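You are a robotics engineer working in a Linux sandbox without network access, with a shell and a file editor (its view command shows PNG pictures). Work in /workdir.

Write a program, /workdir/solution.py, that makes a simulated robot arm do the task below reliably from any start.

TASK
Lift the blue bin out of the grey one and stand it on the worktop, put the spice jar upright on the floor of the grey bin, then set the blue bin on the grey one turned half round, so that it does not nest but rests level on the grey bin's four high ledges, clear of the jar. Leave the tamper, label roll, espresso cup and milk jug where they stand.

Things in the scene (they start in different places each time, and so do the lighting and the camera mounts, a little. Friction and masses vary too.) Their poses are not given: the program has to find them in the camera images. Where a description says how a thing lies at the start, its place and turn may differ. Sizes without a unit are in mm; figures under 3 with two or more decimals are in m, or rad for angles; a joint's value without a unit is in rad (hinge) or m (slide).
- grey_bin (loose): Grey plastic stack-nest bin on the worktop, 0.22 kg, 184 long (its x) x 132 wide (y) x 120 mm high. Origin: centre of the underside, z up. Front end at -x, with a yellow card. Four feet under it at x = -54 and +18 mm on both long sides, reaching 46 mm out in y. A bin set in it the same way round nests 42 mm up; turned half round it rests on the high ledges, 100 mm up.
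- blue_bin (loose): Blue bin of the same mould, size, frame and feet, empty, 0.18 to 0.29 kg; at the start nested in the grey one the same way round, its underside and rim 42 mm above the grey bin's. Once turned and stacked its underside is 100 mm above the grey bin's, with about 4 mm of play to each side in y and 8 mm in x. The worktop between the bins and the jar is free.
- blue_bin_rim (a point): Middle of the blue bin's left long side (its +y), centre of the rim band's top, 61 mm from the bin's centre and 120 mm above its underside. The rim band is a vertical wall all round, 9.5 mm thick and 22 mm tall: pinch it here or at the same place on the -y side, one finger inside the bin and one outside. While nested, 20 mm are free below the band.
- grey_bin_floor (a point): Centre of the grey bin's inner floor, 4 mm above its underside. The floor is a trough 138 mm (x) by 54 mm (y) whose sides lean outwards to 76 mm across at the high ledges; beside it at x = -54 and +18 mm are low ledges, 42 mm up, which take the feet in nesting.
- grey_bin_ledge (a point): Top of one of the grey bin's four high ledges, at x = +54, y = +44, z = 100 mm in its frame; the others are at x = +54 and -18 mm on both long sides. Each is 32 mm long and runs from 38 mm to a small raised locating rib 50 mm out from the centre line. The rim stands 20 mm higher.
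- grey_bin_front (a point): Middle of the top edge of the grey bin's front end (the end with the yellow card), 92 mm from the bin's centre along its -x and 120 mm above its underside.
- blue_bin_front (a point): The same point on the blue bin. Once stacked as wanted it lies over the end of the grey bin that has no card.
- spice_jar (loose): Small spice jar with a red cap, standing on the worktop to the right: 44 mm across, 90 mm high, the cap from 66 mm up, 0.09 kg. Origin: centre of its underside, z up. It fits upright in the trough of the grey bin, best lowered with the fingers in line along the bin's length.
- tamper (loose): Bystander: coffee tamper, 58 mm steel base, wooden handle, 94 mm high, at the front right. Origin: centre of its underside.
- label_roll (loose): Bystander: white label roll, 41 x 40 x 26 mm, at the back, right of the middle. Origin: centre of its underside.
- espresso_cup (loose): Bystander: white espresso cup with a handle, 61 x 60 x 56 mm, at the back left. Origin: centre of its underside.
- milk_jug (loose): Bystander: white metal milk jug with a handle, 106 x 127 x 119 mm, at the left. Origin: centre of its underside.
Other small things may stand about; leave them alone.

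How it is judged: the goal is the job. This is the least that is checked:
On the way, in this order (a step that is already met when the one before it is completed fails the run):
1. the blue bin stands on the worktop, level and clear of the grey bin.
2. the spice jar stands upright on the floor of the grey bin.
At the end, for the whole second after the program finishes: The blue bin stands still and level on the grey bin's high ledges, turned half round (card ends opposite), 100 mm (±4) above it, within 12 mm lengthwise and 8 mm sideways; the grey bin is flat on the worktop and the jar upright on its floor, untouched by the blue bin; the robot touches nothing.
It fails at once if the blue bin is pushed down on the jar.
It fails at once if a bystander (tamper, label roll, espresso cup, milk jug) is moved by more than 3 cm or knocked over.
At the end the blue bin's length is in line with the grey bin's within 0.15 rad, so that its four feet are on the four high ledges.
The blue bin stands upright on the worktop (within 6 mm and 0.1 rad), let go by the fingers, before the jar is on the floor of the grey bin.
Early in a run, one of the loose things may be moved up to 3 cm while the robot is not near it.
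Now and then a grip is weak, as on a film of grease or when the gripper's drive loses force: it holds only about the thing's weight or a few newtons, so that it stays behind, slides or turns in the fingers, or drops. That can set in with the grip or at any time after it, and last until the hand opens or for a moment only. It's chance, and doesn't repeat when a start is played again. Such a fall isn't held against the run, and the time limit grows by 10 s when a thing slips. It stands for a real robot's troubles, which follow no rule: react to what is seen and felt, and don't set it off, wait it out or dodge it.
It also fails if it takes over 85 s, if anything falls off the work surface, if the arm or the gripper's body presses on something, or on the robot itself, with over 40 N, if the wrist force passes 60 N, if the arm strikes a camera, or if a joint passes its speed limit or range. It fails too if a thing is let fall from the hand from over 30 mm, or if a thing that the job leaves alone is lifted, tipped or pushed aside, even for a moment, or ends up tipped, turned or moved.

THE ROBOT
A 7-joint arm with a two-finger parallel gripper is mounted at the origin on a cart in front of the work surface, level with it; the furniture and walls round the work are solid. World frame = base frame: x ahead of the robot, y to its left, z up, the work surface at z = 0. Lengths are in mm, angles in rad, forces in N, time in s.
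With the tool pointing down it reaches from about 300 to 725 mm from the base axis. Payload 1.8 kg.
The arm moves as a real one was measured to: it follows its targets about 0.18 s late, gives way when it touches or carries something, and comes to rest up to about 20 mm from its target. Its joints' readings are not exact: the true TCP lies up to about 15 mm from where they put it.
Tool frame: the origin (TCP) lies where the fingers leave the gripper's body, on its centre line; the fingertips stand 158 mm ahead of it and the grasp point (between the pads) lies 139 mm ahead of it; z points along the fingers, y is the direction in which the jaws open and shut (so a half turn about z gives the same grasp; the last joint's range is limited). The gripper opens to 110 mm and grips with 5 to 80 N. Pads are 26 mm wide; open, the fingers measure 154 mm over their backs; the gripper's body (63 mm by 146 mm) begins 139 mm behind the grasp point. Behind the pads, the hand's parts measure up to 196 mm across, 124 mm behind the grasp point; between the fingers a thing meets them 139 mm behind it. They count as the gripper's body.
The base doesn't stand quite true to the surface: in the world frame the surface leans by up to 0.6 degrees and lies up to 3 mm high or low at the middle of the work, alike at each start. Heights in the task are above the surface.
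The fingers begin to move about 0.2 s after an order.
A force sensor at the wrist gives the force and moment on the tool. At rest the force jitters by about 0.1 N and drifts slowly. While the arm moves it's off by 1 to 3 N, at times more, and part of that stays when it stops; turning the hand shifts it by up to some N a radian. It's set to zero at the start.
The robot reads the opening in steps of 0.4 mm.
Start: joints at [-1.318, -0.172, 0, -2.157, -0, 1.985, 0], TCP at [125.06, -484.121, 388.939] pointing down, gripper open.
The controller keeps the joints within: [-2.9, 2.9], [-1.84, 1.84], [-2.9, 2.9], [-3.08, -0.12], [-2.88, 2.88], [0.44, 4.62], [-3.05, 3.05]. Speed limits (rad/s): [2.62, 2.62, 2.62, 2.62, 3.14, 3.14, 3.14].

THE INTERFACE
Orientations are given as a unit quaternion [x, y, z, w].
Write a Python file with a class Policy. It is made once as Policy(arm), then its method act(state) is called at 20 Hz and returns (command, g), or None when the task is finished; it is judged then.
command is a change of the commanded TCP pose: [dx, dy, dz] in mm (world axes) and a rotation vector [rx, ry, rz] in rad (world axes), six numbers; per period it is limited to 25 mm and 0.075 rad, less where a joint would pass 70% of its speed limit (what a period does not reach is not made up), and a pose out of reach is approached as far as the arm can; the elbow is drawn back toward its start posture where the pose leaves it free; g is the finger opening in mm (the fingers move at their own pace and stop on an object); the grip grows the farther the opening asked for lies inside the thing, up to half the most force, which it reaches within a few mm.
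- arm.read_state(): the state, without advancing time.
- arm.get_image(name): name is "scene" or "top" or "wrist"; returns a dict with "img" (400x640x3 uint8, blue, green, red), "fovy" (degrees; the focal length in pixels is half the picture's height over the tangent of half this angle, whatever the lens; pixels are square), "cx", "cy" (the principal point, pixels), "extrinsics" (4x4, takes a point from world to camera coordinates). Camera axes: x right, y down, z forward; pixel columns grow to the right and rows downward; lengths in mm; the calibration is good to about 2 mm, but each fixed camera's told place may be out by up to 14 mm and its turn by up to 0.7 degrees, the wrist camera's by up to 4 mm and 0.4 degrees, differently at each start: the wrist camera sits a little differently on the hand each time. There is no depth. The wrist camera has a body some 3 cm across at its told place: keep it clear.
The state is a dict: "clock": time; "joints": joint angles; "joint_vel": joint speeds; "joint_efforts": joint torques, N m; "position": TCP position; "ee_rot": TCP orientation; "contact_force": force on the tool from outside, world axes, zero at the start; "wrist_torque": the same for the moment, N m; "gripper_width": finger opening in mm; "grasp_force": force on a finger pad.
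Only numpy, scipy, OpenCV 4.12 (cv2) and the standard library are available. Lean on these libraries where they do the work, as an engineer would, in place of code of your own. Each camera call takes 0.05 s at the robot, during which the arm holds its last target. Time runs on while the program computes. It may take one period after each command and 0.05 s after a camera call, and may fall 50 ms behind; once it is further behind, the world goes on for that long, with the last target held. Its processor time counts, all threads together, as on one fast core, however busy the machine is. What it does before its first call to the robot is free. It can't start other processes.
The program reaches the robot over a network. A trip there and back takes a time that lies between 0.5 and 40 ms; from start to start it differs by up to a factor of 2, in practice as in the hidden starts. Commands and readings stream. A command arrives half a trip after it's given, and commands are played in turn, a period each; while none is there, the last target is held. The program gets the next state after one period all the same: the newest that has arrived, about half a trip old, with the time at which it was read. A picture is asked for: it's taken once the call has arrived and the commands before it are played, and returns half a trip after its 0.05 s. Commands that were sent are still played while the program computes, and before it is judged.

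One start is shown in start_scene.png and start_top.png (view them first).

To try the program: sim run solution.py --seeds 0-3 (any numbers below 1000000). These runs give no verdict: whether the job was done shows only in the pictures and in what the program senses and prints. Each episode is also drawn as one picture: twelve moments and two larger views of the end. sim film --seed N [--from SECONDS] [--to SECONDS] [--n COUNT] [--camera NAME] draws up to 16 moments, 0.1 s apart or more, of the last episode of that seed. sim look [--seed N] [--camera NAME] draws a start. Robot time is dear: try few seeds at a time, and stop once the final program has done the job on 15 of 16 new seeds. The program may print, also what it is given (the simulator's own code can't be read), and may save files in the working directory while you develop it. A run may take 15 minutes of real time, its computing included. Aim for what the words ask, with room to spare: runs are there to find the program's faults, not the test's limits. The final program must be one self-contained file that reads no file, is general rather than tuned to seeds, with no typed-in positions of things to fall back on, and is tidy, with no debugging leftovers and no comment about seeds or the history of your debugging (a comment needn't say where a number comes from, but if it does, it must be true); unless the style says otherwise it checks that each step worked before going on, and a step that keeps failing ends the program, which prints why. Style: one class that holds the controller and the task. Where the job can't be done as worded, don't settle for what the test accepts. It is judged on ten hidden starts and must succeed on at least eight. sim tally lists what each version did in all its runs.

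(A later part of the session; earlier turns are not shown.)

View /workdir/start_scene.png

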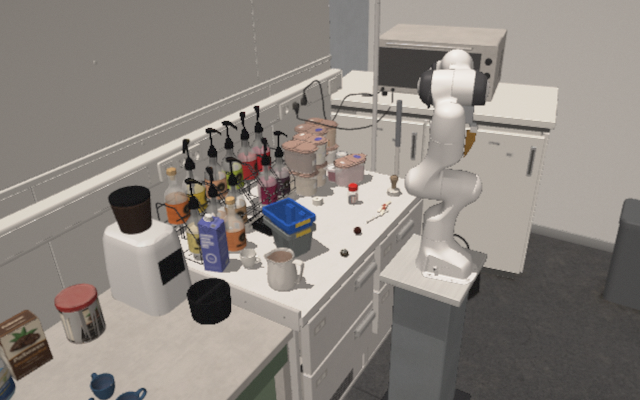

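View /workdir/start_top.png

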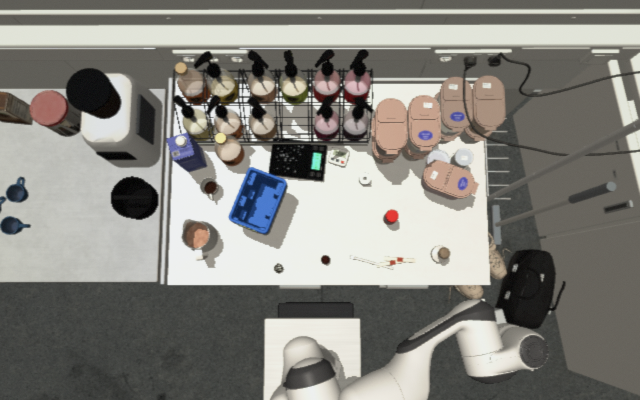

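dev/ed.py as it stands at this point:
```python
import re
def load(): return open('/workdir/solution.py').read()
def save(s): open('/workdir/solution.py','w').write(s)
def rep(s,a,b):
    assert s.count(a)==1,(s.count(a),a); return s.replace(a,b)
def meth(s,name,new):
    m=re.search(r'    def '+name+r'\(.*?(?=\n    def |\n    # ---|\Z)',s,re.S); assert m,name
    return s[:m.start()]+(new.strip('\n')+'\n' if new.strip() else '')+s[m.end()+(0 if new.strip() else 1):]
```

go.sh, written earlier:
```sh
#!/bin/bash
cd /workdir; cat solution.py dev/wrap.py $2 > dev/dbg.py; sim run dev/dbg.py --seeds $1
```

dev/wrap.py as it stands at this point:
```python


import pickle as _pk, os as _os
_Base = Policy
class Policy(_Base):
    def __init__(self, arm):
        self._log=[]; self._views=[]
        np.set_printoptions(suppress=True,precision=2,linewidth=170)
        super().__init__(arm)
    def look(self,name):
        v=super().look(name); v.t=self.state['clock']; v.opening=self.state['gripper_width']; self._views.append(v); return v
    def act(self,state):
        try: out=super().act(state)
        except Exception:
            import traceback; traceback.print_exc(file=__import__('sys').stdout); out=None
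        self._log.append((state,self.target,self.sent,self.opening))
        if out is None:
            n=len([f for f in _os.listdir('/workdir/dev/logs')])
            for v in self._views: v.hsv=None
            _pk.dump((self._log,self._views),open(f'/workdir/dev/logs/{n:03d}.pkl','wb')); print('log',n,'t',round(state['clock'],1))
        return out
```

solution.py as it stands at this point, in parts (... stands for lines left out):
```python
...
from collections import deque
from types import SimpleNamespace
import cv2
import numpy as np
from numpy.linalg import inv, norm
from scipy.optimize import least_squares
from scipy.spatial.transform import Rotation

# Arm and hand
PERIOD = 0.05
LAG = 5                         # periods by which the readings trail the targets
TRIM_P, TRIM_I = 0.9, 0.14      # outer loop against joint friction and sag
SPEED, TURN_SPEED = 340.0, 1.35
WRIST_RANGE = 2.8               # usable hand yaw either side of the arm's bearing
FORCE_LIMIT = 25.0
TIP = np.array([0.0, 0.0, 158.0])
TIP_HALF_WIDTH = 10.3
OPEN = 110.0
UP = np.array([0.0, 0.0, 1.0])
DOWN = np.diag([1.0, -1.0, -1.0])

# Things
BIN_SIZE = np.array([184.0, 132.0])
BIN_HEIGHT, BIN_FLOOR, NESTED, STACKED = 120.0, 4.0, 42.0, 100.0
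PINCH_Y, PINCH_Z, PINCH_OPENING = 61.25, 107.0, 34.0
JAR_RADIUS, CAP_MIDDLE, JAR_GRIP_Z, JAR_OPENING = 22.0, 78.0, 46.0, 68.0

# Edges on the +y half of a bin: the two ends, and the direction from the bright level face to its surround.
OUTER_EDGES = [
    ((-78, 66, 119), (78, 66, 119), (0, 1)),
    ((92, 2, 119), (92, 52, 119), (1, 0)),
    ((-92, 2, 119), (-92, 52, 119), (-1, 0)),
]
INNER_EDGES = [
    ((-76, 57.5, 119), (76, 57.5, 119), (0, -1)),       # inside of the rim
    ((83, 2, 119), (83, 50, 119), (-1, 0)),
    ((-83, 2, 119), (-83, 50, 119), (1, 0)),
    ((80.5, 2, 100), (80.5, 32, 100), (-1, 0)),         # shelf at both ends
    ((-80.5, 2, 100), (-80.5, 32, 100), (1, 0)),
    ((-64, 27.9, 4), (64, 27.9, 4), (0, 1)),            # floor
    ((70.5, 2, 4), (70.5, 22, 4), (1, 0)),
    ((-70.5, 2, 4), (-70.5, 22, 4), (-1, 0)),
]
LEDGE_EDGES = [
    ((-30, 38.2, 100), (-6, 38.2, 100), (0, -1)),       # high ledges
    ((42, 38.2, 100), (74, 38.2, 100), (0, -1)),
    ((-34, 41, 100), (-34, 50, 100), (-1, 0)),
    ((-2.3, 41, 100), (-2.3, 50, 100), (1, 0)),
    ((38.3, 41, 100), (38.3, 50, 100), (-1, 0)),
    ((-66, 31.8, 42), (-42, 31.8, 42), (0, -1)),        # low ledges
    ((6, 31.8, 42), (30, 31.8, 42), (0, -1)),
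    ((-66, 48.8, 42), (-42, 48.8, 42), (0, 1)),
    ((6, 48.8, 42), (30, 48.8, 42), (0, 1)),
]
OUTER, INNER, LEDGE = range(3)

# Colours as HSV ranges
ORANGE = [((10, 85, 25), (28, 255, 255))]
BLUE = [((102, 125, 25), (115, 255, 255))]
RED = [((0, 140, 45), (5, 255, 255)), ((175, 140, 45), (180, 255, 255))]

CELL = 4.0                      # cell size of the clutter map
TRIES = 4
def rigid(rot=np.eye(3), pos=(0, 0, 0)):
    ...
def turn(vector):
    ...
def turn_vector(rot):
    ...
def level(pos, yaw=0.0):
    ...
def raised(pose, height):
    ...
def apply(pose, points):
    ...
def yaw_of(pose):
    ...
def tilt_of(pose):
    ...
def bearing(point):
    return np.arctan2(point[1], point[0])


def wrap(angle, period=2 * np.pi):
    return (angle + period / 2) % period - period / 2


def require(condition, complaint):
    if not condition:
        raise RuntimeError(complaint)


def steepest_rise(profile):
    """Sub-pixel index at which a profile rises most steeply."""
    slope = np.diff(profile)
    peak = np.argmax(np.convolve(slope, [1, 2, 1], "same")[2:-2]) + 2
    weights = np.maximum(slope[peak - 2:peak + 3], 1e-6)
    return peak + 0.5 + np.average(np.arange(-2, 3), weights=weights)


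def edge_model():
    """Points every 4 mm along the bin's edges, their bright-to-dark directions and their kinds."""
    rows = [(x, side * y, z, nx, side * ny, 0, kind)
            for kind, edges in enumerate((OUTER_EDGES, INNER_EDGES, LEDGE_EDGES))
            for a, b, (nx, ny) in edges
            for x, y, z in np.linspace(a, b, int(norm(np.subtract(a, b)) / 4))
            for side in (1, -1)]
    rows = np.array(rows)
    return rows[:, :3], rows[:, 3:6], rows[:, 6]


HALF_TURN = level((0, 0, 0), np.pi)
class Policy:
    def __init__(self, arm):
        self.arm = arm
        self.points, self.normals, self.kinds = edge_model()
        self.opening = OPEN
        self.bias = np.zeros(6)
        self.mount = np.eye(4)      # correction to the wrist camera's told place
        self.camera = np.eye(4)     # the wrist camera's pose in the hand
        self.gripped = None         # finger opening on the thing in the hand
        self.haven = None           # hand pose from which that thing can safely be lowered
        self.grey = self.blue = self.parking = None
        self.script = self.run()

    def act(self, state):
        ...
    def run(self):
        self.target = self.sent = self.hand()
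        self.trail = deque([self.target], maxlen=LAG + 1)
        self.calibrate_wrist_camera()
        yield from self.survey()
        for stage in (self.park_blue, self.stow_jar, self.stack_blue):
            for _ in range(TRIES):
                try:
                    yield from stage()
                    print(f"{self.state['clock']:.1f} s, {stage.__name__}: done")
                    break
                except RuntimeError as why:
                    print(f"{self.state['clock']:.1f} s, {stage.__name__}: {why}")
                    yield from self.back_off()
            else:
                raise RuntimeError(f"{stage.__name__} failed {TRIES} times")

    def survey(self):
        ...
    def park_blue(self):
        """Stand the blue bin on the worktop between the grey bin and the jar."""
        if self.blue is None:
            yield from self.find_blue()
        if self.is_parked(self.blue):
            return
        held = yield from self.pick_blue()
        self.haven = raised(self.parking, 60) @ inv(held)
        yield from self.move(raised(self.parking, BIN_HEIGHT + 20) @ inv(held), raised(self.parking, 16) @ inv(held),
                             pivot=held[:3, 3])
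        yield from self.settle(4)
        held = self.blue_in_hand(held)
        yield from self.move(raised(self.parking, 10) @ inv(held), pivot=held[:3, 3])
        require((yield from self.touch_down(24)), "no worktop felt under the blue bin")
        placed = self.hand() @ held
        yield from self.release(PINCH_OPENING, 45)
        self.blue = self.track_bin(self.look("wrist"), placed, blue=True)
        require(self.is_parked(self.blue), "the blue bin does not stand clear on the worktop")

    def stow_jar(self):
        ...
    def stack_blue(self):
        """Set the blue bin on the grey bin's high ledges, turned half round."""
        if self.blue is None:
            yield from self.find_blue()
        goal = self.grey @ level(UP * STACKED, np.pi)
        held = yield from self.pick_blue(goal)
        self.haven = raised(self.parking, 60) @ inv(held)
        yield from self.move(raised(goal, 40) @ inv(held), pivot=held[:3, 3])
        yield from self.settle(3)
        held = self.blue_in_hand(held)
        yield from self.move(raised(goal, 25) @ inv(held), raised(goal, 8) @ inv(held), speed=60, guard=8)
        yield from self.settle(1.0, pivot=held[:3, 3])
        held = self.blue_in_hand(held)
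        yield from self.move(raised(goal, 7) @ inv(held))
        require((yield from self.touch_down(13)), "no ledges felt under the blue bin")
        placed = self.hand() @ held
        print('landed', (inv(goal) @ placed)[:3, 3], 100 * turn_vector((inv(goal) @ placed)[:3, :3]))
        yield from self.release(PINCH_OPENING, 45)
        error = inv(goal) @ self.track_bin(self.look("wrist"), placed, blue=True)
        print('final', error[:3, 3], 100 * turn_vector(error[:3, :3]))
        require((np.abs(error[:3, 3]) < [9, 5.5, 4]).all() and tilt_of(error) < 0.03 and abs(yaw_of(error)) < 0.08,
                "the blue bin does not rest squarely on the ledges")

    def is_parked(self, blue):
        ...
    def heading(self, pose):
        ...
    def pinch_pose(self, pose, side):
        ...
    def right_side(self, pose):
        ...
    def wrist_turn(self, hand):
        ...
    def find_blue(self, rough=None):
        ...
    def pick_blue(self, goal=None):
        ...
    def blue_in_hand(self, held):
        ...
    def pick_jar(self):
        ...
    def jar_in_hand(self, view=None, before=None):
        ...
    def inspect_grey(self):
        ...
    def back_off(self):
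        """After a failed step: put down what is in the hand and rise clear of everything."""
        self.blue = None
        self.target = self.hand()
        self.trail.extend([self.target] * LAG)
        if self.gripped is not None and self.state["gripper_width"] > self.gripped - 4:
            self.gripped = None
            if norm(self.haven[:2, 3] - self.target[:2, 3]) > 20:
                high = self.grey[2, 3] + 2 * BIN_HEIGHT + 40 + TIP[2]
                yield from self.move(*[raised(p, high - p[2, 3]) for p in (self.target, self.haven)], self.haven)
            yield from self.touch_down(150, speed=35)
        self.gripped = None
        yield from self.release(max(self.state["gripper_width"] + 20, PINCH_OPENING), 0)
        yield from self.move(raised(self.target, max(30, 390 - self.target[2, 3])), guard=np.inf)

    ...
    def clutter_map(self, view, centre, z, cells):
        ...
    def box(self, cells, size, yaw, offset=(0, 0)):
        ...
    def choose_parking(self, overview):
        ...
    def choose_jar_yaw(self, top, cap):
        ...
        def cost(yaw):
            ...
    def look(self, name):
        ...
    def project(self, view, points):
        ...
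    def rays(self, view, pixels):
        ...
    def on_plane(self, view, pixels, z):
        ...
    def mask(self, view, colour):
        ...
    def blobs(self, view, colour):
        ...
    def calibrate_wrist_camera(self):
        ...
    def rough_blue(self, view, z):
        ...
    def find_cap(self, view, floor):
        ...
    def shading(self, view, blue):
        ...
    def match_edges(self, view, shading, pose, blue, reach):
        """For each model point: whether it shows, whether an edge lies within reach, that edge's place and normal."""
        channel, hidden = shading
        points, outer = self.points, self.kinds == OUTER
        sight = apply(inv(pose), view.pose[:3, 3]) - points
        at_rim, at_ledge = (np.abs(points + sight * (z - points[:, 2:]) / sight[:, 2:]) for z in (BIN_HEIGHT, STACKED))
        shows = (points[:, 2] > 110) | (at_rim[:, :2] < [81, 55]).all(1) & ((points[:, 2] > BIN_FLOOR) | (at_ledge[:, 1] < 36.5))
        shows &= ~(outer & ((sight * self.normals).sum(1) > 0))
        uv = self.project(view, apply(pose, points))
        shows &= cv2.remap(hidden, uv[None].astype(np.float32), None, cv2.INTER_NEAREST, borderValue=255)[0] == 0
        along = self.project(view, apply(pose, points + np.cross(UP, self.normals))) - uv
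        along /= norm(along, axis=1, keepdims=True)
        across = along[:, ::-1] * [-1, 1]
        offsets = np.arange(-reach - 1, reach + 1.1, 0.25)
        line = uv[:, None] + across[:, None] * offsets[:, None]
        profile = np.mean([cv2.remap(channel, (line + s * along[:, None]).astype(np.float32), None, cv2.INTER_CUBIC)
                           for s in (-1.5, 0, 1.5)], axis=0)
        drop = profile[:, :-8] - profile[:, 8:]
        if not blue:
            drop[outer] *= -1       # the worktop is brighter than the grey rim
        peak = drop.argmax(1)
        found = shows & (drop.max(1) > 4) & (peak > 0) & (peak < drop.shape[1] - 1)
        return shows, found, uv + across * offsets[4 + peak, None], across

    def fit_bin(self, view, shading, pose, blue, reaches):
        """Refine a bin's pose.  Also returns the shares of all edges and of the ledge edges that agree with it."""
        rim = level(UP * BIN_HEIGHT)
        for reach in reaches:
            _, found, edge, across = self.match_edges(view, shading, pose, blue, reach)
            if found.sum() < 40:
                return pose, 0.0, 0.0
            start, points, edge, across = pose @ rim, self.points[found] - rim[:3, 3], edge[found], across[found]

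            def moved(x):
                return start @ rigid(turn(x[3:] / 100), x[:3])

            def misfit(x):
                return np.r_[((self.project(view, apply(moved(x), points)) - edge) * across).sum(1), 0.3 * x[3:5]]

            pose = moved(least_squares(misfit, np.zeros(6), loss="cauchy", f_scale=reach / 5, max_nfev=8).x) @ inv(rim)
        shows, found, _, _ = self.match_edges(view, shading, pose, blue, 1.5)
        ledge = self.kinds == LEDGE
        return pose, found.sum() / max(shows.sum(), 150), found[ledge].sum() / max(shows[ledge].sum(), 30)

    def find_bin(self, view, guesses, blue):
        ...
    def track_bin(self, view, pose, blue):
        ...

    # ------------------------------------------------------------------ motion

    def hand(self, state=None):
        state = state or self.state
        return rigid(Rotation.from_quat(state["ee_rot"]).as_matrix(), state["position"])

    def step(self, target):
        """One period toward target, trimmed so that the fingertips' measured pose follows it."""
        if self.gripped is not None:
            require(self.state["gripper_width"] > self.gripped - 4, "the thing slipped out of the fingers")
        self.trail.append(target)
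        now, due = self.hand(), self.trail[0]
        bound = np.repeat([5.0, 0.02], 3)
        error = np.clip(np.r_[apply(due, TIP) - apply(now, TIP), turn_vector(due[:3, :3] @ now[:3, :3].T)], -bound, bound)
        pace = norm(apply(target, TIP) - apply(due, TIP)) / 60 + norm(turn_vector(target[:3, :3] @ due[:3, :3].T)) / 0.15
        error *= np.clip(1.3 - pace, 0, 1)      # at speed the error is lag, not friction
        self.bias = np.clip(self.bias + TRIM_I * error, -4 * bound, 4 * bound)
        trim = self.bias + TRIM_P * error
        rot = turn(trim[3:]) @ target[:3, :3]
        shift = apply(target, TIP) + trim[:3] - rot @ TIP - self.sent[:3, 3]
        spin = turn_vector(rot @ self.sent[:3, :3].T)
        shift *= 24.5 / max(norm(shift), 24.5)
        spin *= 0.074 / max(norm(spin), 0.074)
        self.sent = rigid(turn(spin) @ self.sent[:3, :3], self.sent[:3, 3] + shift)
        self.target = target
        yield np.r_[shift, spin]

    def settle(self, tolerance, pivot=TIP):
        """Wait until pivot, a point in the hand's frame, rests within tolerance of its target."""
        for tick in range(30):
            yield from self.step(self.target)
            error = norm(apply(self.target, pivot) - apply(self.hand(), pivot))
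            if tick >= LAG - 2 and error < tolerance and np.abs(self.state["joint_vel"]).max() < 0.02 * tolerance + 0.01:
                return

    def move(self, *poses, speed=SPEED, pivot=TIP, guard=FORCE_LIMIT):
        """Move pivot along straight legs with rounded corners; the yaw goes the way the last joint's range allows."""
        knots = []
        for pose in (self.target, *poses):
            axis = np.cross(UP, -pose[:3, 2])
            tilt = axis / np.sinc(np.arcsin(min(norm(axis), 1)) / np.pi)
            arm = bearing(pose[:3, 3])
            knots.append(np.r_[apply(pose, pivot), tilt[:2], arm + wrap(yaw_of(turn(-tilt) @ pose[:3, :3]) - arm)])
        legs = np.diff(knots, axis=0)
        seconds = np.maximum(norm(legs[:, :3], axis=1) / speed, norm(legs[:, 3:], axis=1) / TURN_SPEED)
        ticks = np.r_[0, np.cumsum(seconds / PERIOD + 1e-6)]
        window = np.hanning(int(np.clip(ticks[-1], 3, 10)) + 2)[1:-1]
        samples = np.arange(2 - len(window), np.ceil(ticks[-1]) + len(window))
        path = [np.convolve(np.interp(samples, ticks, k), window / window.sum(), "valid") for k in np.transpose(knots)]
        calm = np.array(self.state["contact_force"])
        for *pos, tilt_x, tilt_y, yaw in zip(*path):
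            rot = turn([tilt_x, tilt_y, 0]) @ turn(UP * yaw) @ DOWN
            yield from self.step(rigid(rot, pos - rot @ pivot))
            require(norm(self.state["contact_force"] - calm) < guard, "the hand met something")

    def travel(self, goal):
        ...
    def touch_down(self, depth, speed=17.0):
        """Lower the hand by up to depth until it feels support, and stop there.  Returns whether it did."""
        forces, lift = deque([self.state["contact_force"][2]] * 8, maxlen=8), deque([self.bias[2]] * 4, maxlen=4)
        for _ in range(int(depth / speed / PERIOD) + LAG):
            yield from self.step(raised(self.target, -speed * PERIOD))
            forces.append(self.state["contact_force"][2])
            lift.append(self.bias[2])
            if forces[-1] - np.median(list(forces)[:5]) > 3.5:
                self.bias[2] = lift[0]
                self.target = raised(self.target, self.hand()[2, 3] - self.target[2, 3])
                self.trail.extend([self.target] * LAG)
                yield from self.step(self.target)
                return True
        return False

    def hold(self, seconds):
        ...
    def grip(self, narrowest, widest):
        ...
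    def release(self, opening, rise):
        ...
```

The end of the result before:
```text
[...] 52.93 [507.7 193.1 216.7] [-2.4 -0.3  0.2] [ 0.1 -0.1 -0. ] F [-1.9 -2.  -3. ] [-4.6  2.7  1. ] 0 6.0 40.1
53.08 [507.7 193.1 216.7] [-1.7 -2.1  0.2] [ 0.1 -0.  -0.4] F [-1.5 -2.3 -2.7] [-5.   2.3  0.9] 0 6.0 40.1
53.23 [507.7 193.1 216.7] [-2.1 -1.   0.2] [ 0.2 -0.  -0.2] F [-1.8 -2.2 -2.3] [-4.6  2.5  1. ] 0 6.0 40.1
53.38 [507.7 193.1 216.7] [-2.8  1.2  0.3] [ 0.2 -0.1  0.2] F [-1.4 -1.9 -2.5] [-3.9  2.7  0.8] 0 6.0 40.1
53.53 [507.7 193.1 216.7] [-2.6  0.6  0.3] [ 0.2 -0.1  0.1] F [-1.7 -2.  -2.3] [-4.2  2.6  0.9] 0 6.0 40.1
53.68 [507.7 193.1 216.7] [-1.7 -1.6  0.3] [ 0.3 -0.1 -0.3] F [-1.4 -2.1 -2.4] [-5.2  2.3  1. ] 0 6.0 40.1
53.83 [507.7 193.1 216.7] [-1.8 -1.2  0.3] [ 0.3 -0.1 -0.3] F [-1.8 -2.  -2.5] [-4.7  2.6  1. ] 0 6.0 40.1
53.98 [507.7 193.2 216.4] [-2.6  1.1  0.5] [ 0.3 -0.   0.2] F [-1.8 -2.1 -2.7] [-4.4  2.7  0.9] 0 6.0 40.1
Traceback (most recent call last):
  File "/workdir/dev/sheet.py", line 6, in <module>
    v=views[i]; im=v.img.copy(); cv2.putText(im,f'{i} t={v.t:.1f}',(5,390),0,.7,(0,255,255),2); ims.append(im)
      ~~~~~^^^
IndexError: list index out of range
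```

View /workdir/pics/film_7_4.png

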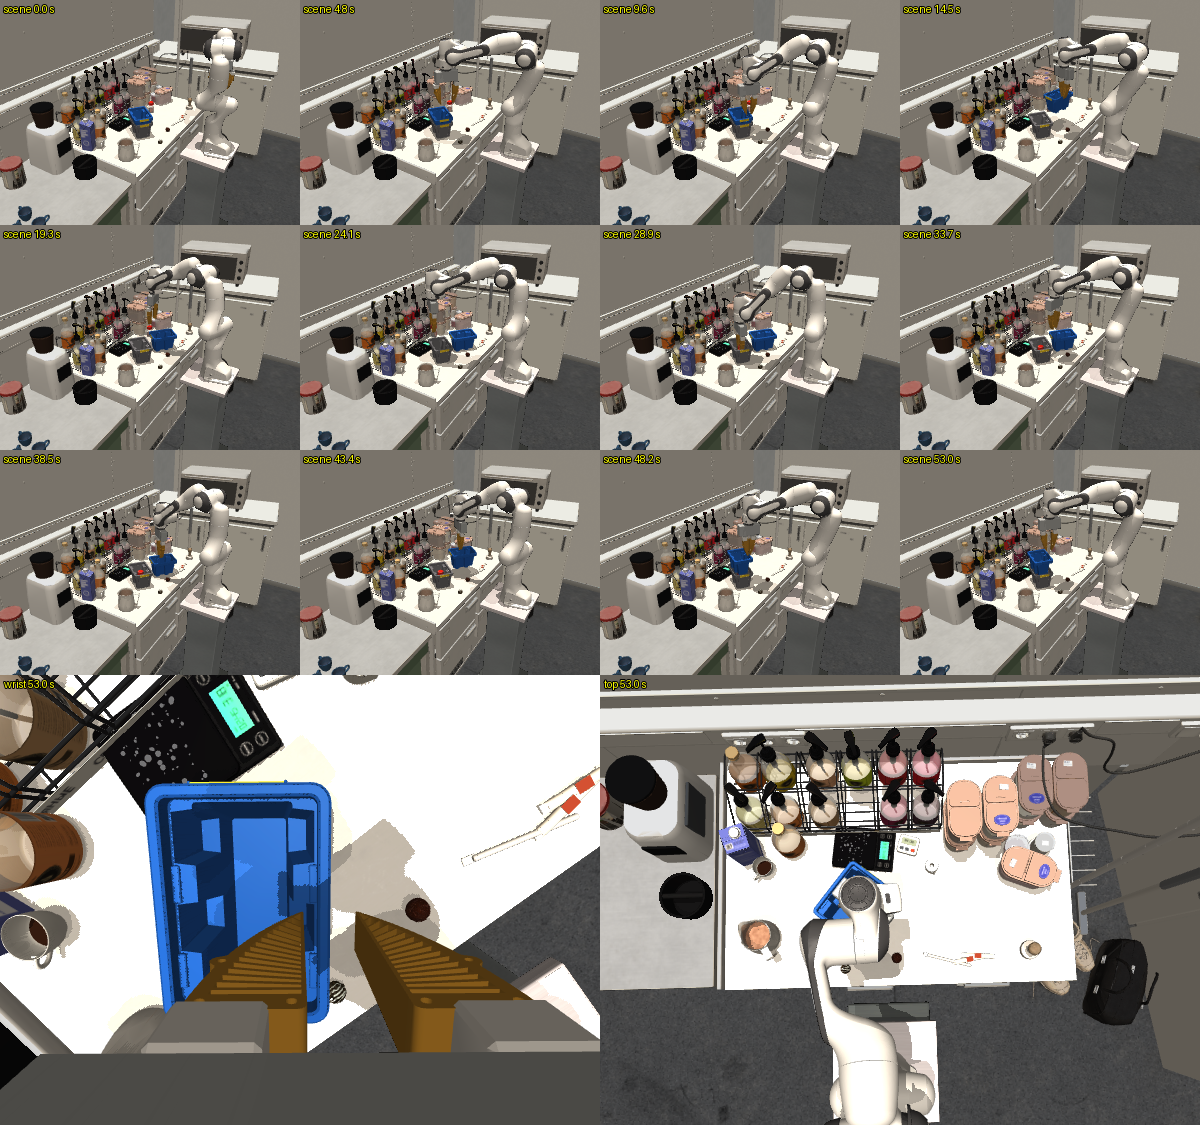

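```bash
cd /workdir; cat > dev/off.py <<'E'
import sys,pickle; sys.path.insert(0,'/workdir')
import solution as S
from solution import *
np.set_printoptions(suppress=True,precision=2,linewidth=170)
def load(n):
    log,views=pickle.load(open(f'/workdir/dev/logs/{n:03d}.pkl','rb'))
    for v in views: v.hsv=cv2.cvtColor(v.img,cv2.COLOR_BGR2HSV)
    return log,views
P=Policy(None)
E
cat > dev/bundle.py <<'E'
from off import *
grp=np.array([i for i,(a,b,n) in enumerate(OUTER_EDGES+INNER_EDGES+LEDGE_EDGES) for _ in range(2*int(norm(np.subtract(a,b))/4))])
G=grp.max()+1; obs=[]
for n,grey,park in ((4,level((509,68,0),-.68),level((440,-146,0),-2.28)),(5,level((525,252,0),-.24),level((490,42,0),-1.83))):
    log,V=load(n)
    for i,v in enumerate(V):
        if v.name!='wrist' or i==0: continue
        for blue,g in ((1,raised(grey,42)),(0,grey),(1,park),(1,grey@level(UP*100,np.pi)),(1,v.hand@rigid(DOWN,(0,-61,264))),(1,v.hand@rigid(DOWN,(0,-61,264))@HALF_TURN)):
            sh=P.shading(v,blue); p,a,b=P.fit_bin(v,sh,g,blue,(10,6,3,2.5))
            if a>.7 and b>.7:
                obs.append((v,blue,p)+P.match_edges(v,sh,p,blue,2.5)[1:]); break
print(len(obs))
def res(x):
    out=[]
    for j,(v,blue,p,ok,q,n) in enumerate(obs):
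        off=x[1:1+G].copy()
        if blue: off[:6]=x[1+G:7+G]
        pts=P.points+P.normals*off[grp,None]; y=x[7+G+6*j:13+G+6*j]
        uv=P.project(v,apply(p@rigid(turn(y[3:]/100),y[:3]),pts[ok]))-v.centre
        uv=uv*(1+x[0]/100*(uv**2).sum(1,keepdims=True)/v.focal**2)+v.centre
        out.append(((uv-q[ok])*n[ok]).sum(1))
    return np.concatenate(out+[x[1:4]*50,[50*(x[2+G]-x[3+G])]])
r=least_squares(res,np.zeros(7+G+6*len(obs)),loss='soft_l1',f_scale=.4,max_nfev=15); x=r.x
print('k%',x[0]); print('shared/grey',x[1:1+G]); print('blue',x[1+G:7+G])
for j,o in enumerate(obs): y=x[7+G+6*j:13+G+6*j]; print(o[1],(o[2]@level(y[:3]))[:3,3],y[2].round(2))
E
cd dev; python3 bundle.py
```

```text
24
k% 1.0982711668083234
shared/grey [-0.01  0.    0.   -0.19 -0.5   0.42  0.55  0.54 -0.18 -0.12 -0.29  0.1   0.25 -0.25  0.02  0.06  0.19  0.25 -0.33 -0.31]
blue [-0.74 -0.91 -0.91  0.88  0.54  0.28]
1 [509.85  67.07  44.16] 2.42
1 [508.48  69.03  43.1 ] 2.39
1 [509.33  68.88  43.21] 1.97
1 [ 431.27 -135.94   16.69] 1.88
1 [ 444.26 -143.14    0.83] 2.42
0 [513.05  67.78   0.69] -0.09
0 [508.61  68.96   1.08] 0.36
1 [ 439.63 -147.92   -0.2 ] 2.67
1 [ 441.4  -145.13   -0.42] 1.7
1 [505.21  71.38 142.14] 1.47
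1 [507.22  70.06 110.23] 1.46
1 [508.16  69.79 101.16] 2.8
1 [525.23 250.83  44.19] 2.42
1 [523.58 252.73  43.23] 2.47
1 [523.72 253.03  43.44] 1.81
1 [475.67  49.56  15.56] 1.73
1 [491.62  45.74   1.5 ] 2.49
0 [526.32 253.78   1.34] 0.16
0 [523.9  252.09   1.72] 0.3
1 [489.94  41.45   0.51] 2.61
1 [490.55  39.19   0.73] 1.72
1 [518.69 242.82 137.96] 1.88
1 [519.35 253.55 111.79] 1.75
1 [525.36 252.45 100.69] 2.83
```

```bash
cd /workdir; cat > dev/p2.py <<'E'
from ed import *
s=load()
s=rep(s,"TRIM_P, TRIM_I = 0.9, 0.14      # outer loop against joint friction and sag",
"""# Outer loop against joint friction and sag: along the arm's reach, across it and up, then turns about these axes.
TRIM_P = np.array([0.8, 0.2, 0.5, 0.4, 0.6, 0.2])
TRIM_I = np.array([0.13, 0.07, 0.1, 0.1, 0.12, 0.08])""")
s=rep(s,"SPEED, TURN_SPEED = 340.0, 1.35\n","")
s=rep(s,"LAG = 5  ","SPEED, TURN_SPEED = 340.0, 1.35\nLAG = 5  ")
s=meth(s,'step','''
    def step(self, target):
        """One period toward target, trimmed so that the fingertips' measured pose follows it."""
        if self.gripped is not None:
            require(self.state["gripper_width"] > self.gripped - 4, "the thing slipped out of the fingers")
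        self.trail.append(target)
        bound = np.repeat([5.0, 0.02], 3)
        error, sweep = tip_offset(self.trail[-1 - LAG], self.hand()), tip_offset(target, self.trail[0])
        # While the target moves, the error along its way is lag, and at speed so is the rest.
        error[:3] -= sweep[:3] * (sweep[:3] @ error[:3]) / (sweep[:3] @ sweep[:3] + 100)
        error = np.clip(error, -bound, bound) * np.clip(1.3 - norm(sweep[:3]) / 110 - norm(sweep[3:]) / 0.2, 0, 1)
        axes = np.kron(np.eye(2), turn(UP * bearing(target[:3, 3])))
        self.bias = np.clip(self.bias + axes @ (TRIM_I * (error @ axes)), -4 * bound, 4 * bound)
        trim = self.bias + axes @ (TRIM_P * (error @ axes))
        rot = turn(trim[3:]) @ target[:3, :3]
        shift = apply(target, TIP) + trim[:3] - rot @ TIP - self.sent[:3, 3]
        spin = turn_vector(rot @ self.sent[:3, :3].T)
        shift *= 24.5 / max(norm(shift), 24.5)
        spin *= 0.074 / max(norm(spin), 0.074)
        self.sent = rigid(turn(spin) @ self.sent[:3, :3], self.sent[:3, 3] + shift)
        self.target = target
        yield np.r_[shift, spin]

    def stop_at(self, pose):
        self.target = pose
        self.trail = deque([pose] * (2 * LAG), maxlen=2 * LAG)
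''')
s=rep(s,"def require(",'''def tip_offset(a, b):
    """Shift and turn that take the fingertips of hand pose b to those of hand pose a."""
    return np.r_[apply(a, TIP) - apply(b, TIP), turn_vector(a[:3, :3] @ b[:3, :3].T)]


def require(''')
s=rep(s,'''        self.target = self.sent = self.hand()
        self.trail = deque([self.target], maxlen=LAG + 1)
''','''        self.sent = self.hand()
        self.stop_at(self.sent)
''')
s=rep(s,'''        self.target = self.hand()
        self.trail.extend([self.target] * LAG)
''','''        self.stop_at(self.hand())
''')
s=rep(s,'''                self.target = raised(self.target, self.hand()[2, 3] - self.target[2, 3])
                self.trail.extend([self.target] * LAG)
''','''                self.stop_at(raised(self.target, self.hand()[2, 3] - self.target[2, 3] + 0.5))
''')
s=rep(s,"np.clip(ticks[-1], 3, 10)","np.clip(ticks[-1], 3, 13)")
s=s.replace("self.release(PINCH_OPENING, 45)","self.release(RIM_THICKNESS + 9, 40)")
s=rep(s,"PINCH_Y, PINCH_Z, PINCH_OPENING = 61.25, 107.0, 34.0","RIM_THICKNESS, PINCH_Y, PINCH_Z, PINCH_OPENING = 9.5, 61.25, 106.5, 32.0")
s=s.replace("80.5","80").replace("27.9","27.7").replace("70.5","70.3")
s=rep(s,"OUTER, INNER, LEDGE = range(3)","OUTER, INNER, LEDGE = range(3)\nBLUE_RIM_INSET = 0.85           # the rounded rim's edges show this much further in when sought by colour")
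s=rep(s,"def edge_model():","def edge_model(rim_inset):")
s=rep(s,'''    rows = np.array(rows)
    return rows[:, :3], rows[:, 3:6], rows[:, 6]
''','''    points, normals, kinds = np.split(np.array(rows), [3, 6], axis=1)
    points = points - rim_inset * (points[:, 2:] > 110) * np.sign(points) * np.abs(normals)
    return points, normals, kinds.ravel()
''')
s=rep(s,"self.points, self.normals, self.kinds = edge_model()","self.models = {True: edge_model(BLUE_RIM_INSET), False: edge_model(0)}")
s=rep(s,"points, outer = self.points, self.kinds == OUTER","points, normals, kinds = self.models[blue]\n        outer = kinds == OUTER")
s=s.replace("self.normals","normals")
s=rep(s,"        rim = level(UP * BIN_HEIGHT)\n","        model, _, kinds = self.models[blue]\n        rim = level(UP * BIN_HEIGHT)\n")
s=s.replace("self.points[found]","model[found]").replace("self.kinds","kinds")
s=rep(s,"raised(self.parking, 16) @ inv(held),","raised(self.parking, 20) @ inv(held),")
save(s)
E
(cd dev; python3 p2.py); dev/go.sh 6-11 | grep -v "^      find 0\|cap top"
```

```text
seed 6: ran (39.48 s, 0.07 s of it while the program computed)
  peaks (forces smoothed over 0.04 s; joint_speed as a share of its limit): {'wrist_N': 6.18, 'joint_speed': 0.45}
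  printed:
    mount [-1.19 -0.38  3.  ]
    parking [ 72.47  -1.57 533.23  35.8 ] grey [527.76 240.56] -0.07106089900945745 jar [ 594.71 -256.97] [18.49 26.13]
    pinch [  0.35 -61.35 106.5 ]
    held [ -1.08 -61.51 264.04] [0.14 0.67] 7.182000000000001 40
    held [ -0.92 -60.14 264.47] [ 0.04 -0.45] 7.182000000000001 40
    14.9 s, park_blue: done
    14.9 s, stow_jar: the top camera sees no upright jar
    jar yaw -2.856675949076831 73.75078733038102
    cap wrist [ 575.79 -287.16] [42.8  40.71]
    jar [  0.96   0.   204.  ] 40.068 40
    jar [  0.96   0.   204.87] 40.068 40
    cap wrist [528.43 241.98] [43.03 41.88]
    cap in grey [ 3.34 -0.61 81.96]
    32.9 s, stow_jar: done
    32.9 s, stack_blue: the scene camera does not see the blue bin
    34.1 s, stack_blue: the scene camera does not see the blue bin
    35.2 s, stack_blue: the scene camera does not see the blue bin
    36.3 s, stack_blue: the scene camera does not see the blue bin
    Stopped: stack_blue failed 4 times
    log 6 t 38.2
seed 7: ran (46.73 s, 0.12 s of it while the program computed)
  peaks (forces smoothed over 0.04 s; joint_speed as a share of its limit): {'wrist_N': 4.61, 'joint_speed': 0.53}
  printed:
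    mount [ 0.91 -0.26  1.47]
    parking [ 75.86   2.09 486.52 -89.02] grey [451.23 157.95] -0.5595750992764734 jar [ 513.81 -288.  ] [ 5.37 -6.66]
    pinch [ -0.37 -61.76 107.5 ]
    held [ -0.75 -61.01 265.47] [0.02 0.4 ] 7.182000000000001 40
    held [ -0.75 -59.66 266.23] [ 0.07 -0.99] 7.182000000000001 40
    14.7 s, park_blue: done
    jar yaw -2.155354098024269 3.4420538446968383
    cap wrist [ 501.73 -291.9 ] [43.03 41.16]
    jar [ -1.31   0.   204.  ] 40.068 40
    jar [ -1.31   0.   204.86] 40.068 40
    cap wrist [451.78 158.62] [43.39 41.11]
    cap in grey [ 4.26 -0.7  81.95]
    33.4 s, stow_jar: done
    pinch [ -0.5   61.37 106.83]
    held [ -1.58 -60.87 265.17] [0.4  0.18] 7.182000000000001 40
      find 3 blue [442.13 147.57 128.42] [ 5.47 11.4 ] 2.581 0.76 0.75
    held [ -2.01 -45.27 275.69] [  0.89 -13.29] 5.292000000000001 40
    held [ -1.82 -43.27 274.87] [  0.45 -13.81] 5.292000000000001 40
    landed [-0.92 -0.58  0.73] [-0.04  0.03 -0.46]
    final [-1.52 -0.35  1.85] [-0.46  0.12 -0.23]
    45.4 s, stack_blue: done
    log 7 t 45.4
seed 8: ran (55.76 s, 0.06 s of it while the program computed)
  peaks (forces smoothed over 0.04 s; joint_speed as a share of its limit): {'wrist_N': 4.38, 'joint_speed': 0.65}
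  printed:
    mount [ 0.92 -0.84  1.27]
    parking [ 76.65  -2.09 474.02   0.38] grey [496.02 248.5 ] 0.5593718243636339 jar [ 444.03 -279.75] [10.95 -3.98]
    pinch [  0.24 -61.99 106.48]
    held [  0.11 -62.21 263.64] [0.24 1.16] 7.182000000000001 40
    held [  0.5  -60.24 264.85] [ 0.02 -0.53] 7.182000000000001 40
    15.2 s, park_blue: done
    jar yaw -0.41697405852450087 6.4556315533635775
    cap wrist [ 432.65 -280.35] [41.69 43.82]
    jar [ -1.05   0.   204.  ] 40.068 40
    jar [ -1.05   0.   203.15] 40.068 40
    cap wrist [494.91 250.46] [42.5  42.55]
    cap in grey [ 1.   -1.2  81.99]
    33.3 s, stow_jar: done
    pinch [ -1.91  61.37 106.69]
    held [ -2.04 -61.33 264.1 ] [1.11 0.25] 7.182000000000001 40
    held [ -2.12 -59.76 265.11] [ 1.2  -0.96] 7.182000000000001 40
    held [ -2.14 -59.4  264.91] [ 1.21 -1.3 ] 7.182000000000001 40
    45.5 s, stack_blue: no ledges felt under the blue bin
    51.1 s, stack_blue: the scene camera does not see the blue bin
    52.2 s, stack_blue: the scene camera does not see the blue bin
    53.3 s, stack_blue: the scene camera does not see the blue bin
    Stopped: stack_blue failed 4 times
    log 8 t 54.5
seed 9: ran (66.72 s, 0.06 s of it while the program computed)
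  peaks (forces smoothed over 0.04 s; joint_speed as a share of its limit): {'wrist_N': 6.72, 'joint_speed': 0.63}
  printed:
    mount [-1.95  0.92  0.83]
    parking [ 78.8   -2.09 465.16 -96.83] grey [511.81 148.29] 0.4751260450789574 jar [ 394.51 -413.94] [ -4.21 -16.22]
    pinch [  0.27 -61.44 106.59]
    held [ -0.06 -61.7  263.97] [0.12 0.64] 7.182000000000001 40
    held [  0.22 -59.59 264.97] [-0.25 -1.06] 7.182000000000001 40
    14.8 s, park_blue: done
    jar yaw -0.18414770567424987 32.697720496134664
    cap wrist [ 380.49 -414.11] [39.27 40.4 ]
    jar [ -0.73   0.   204.  ] 40.068 40
    jar [ -0.73   0.   210.35] 40.068 40
    cap wrist [512.04 145.04] [41.41 42.6 ]
    cap in grey [-0.02 -6.06 81.92]
    33.6 s, stow_jar: done
    pinch [ -0.56  61.68 106.95]
    held [ -0.66 -61.52 264.77] [0.66 0.41] 7.182000000000001 40
    held [ -0.68 -59.53 265.67] [ 0.62 -1.23] 7.182000000000001 40
    held [ -0.69 -59.37 265.59] [ 0.6  -1.37] 7.182000000000001 40
    45.9 s, stack_blue: no ledges felt under the blue bin
    pinch [ -0.81  60.71 107.29]
    held [  0.21 -61.02 265.21] [ 0.11 -0.02] 7.182000000000001 40
    held [  0.06 -59.19 266.12] [ 0.15 -1.52] 7.182000000000001 40
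    held [  0.11 -59.06 266.13] [ 0.08 -1.66] 7.182000000000001 40
    landed [-0.28  0.43 -0.52] [ 0.06  0.1  -0.67]
    final [-0.25  0.77 -0.56] [ 0.16  0.05 -0.76]
    65.3 s, stack_blue: done
    log 9 t 65.3
seed 10: ran (54.48 s, 0.07 s of it while the program computed)
  peaks (forces smoothed over 0.04 s; joint_speed as a share of its limit): {'wrist_N': 4.34, 'joint_speed': 0.53}
  printed:
    mount [ 2.74 -0.81 -2.1 ]
    parking [ 72.58  -1.57 501.   -56.62] grey [517.72 147.37] -0.04511480758140807 jar [ 524.28 -324.62] [7.31 7.41]
    pinch [  0.39 -61.04 107.09]
    held [ -0.61 -61.42 264.03] [0.01 0.58] 7.182000000000001 40
    held [ -0.24 -60.33 264.65] [-0.39 -0.3 ] 7.182000000000001 40
    14.1 s, park_blue: done
    jar yaw -3.2709223401722047 64.496401120459
    cap wrist [ 522.49 -355.44] [40.06 44.16]
    jar [  2.63   0.   204.  ] 40.068 40
    jar [  2.63   0.   205.84] 38.556 40
    cap wrist [517.57 148.22] [41.81 42.81]
    cap in grey [ 2.38 -1.6  81.97]
    30.7 s, stow_jar: done
    pinch [ -1.25  60.92 106.46]
    held [ -0.42 -61.01 264.33] [0.72 0.22] 6.048 40
    held [ -1.61 -48.62 273.91] [  1.54 -10.84] 5.292000000000001 40
    held [ -2.03 -48.44 273.63] [  1.94 -11.02] 5.292000000000001 40
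    43.8 s, stack_blue: no ledges felt under the blue bin
    49.8 s, stack_blue: the scene camera does not see the blue bin
    50.9 s, stack_blue: the scene camera does not see the blue bin
    52.1 s, stack_blue: the scene camera does not see the blue bin
    Stopped: stack_blue failed 4 times
    log 11 t 53.2
seed 11: ran (46.16 s, 0.07 s of it while the program computed)
  peaks (forces smoothed over 0.04 s; joint_speed as a share of its limit): {'wrist_N': 4.81, 'joint_speed': 0.55}
  printed:
    mount [-1.55 -2.13 -1.33]
    parking [103.98   1.83 469.9  -14.85] grey [417.83 242.85] -0.3665193442424153 jar [ 385.97 -368.55] [30.23 -4.63]
    pinch [ -0.35 -61.8  106.98]
    held [ -0.45 -61.2  265.7 ] [-0.55  0.16] 7.182000000000001 40
    held [ -0.17 -58.94 267.2 ] [-0.66 -1.51] 7.182000000000001 40
    15.3 s, park_blue: done
    jar yaw -0.19675628623919084 74.95877072786402
    cap wrist [ 370.71 -375.62] [41.37 44.52]
    jar [ -0.74   0.   204.  ] 40.068 40
    jar [ -0.74   0.   202.3 ] 40.068 40
    cap wrist [417.76 246.35] [43.79 42.61]
    cap in grey [ 2.01  1.38 81.98]
    33.8 s, stow_jar: done
    pinch [ -0.85  61.54 106.12]
    held [ -1.43 -60.86 264.03] [0.57 0.17] 7.182000000000001 40
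    held [ -1.31 -58.89 264.49] [ 1.72 -1.59] 7.182000000000001 40
    held [ -1.42 -58.87 264.54] [ 1.73 -1.57] 7.182000000000001 40
    landed [-0.09  0.2   2.27] [-0.19  0.07  0.42]
    final [-0.69  1.05  1.54] [ 0.25  0.15 -0.49]
    44.8 s, stack_blue: done
    log 10 t 44.8
seed 6 drawn, picture: /workdir/pics/film_13_6.png
seed 7 drawn, picture: /workdir/pics/film_13_7.png
seed 8 drawn, picture: /workdir/pics/film_13_8.png
seed 9 drawn, picture: /workdir/pics/film_13_9.png
seed 10 drawn, picture: /workdir/pics/film_13_10.png
seed 11 drawn, picture: /workdir/pics/film_13_11.png
6 run
```

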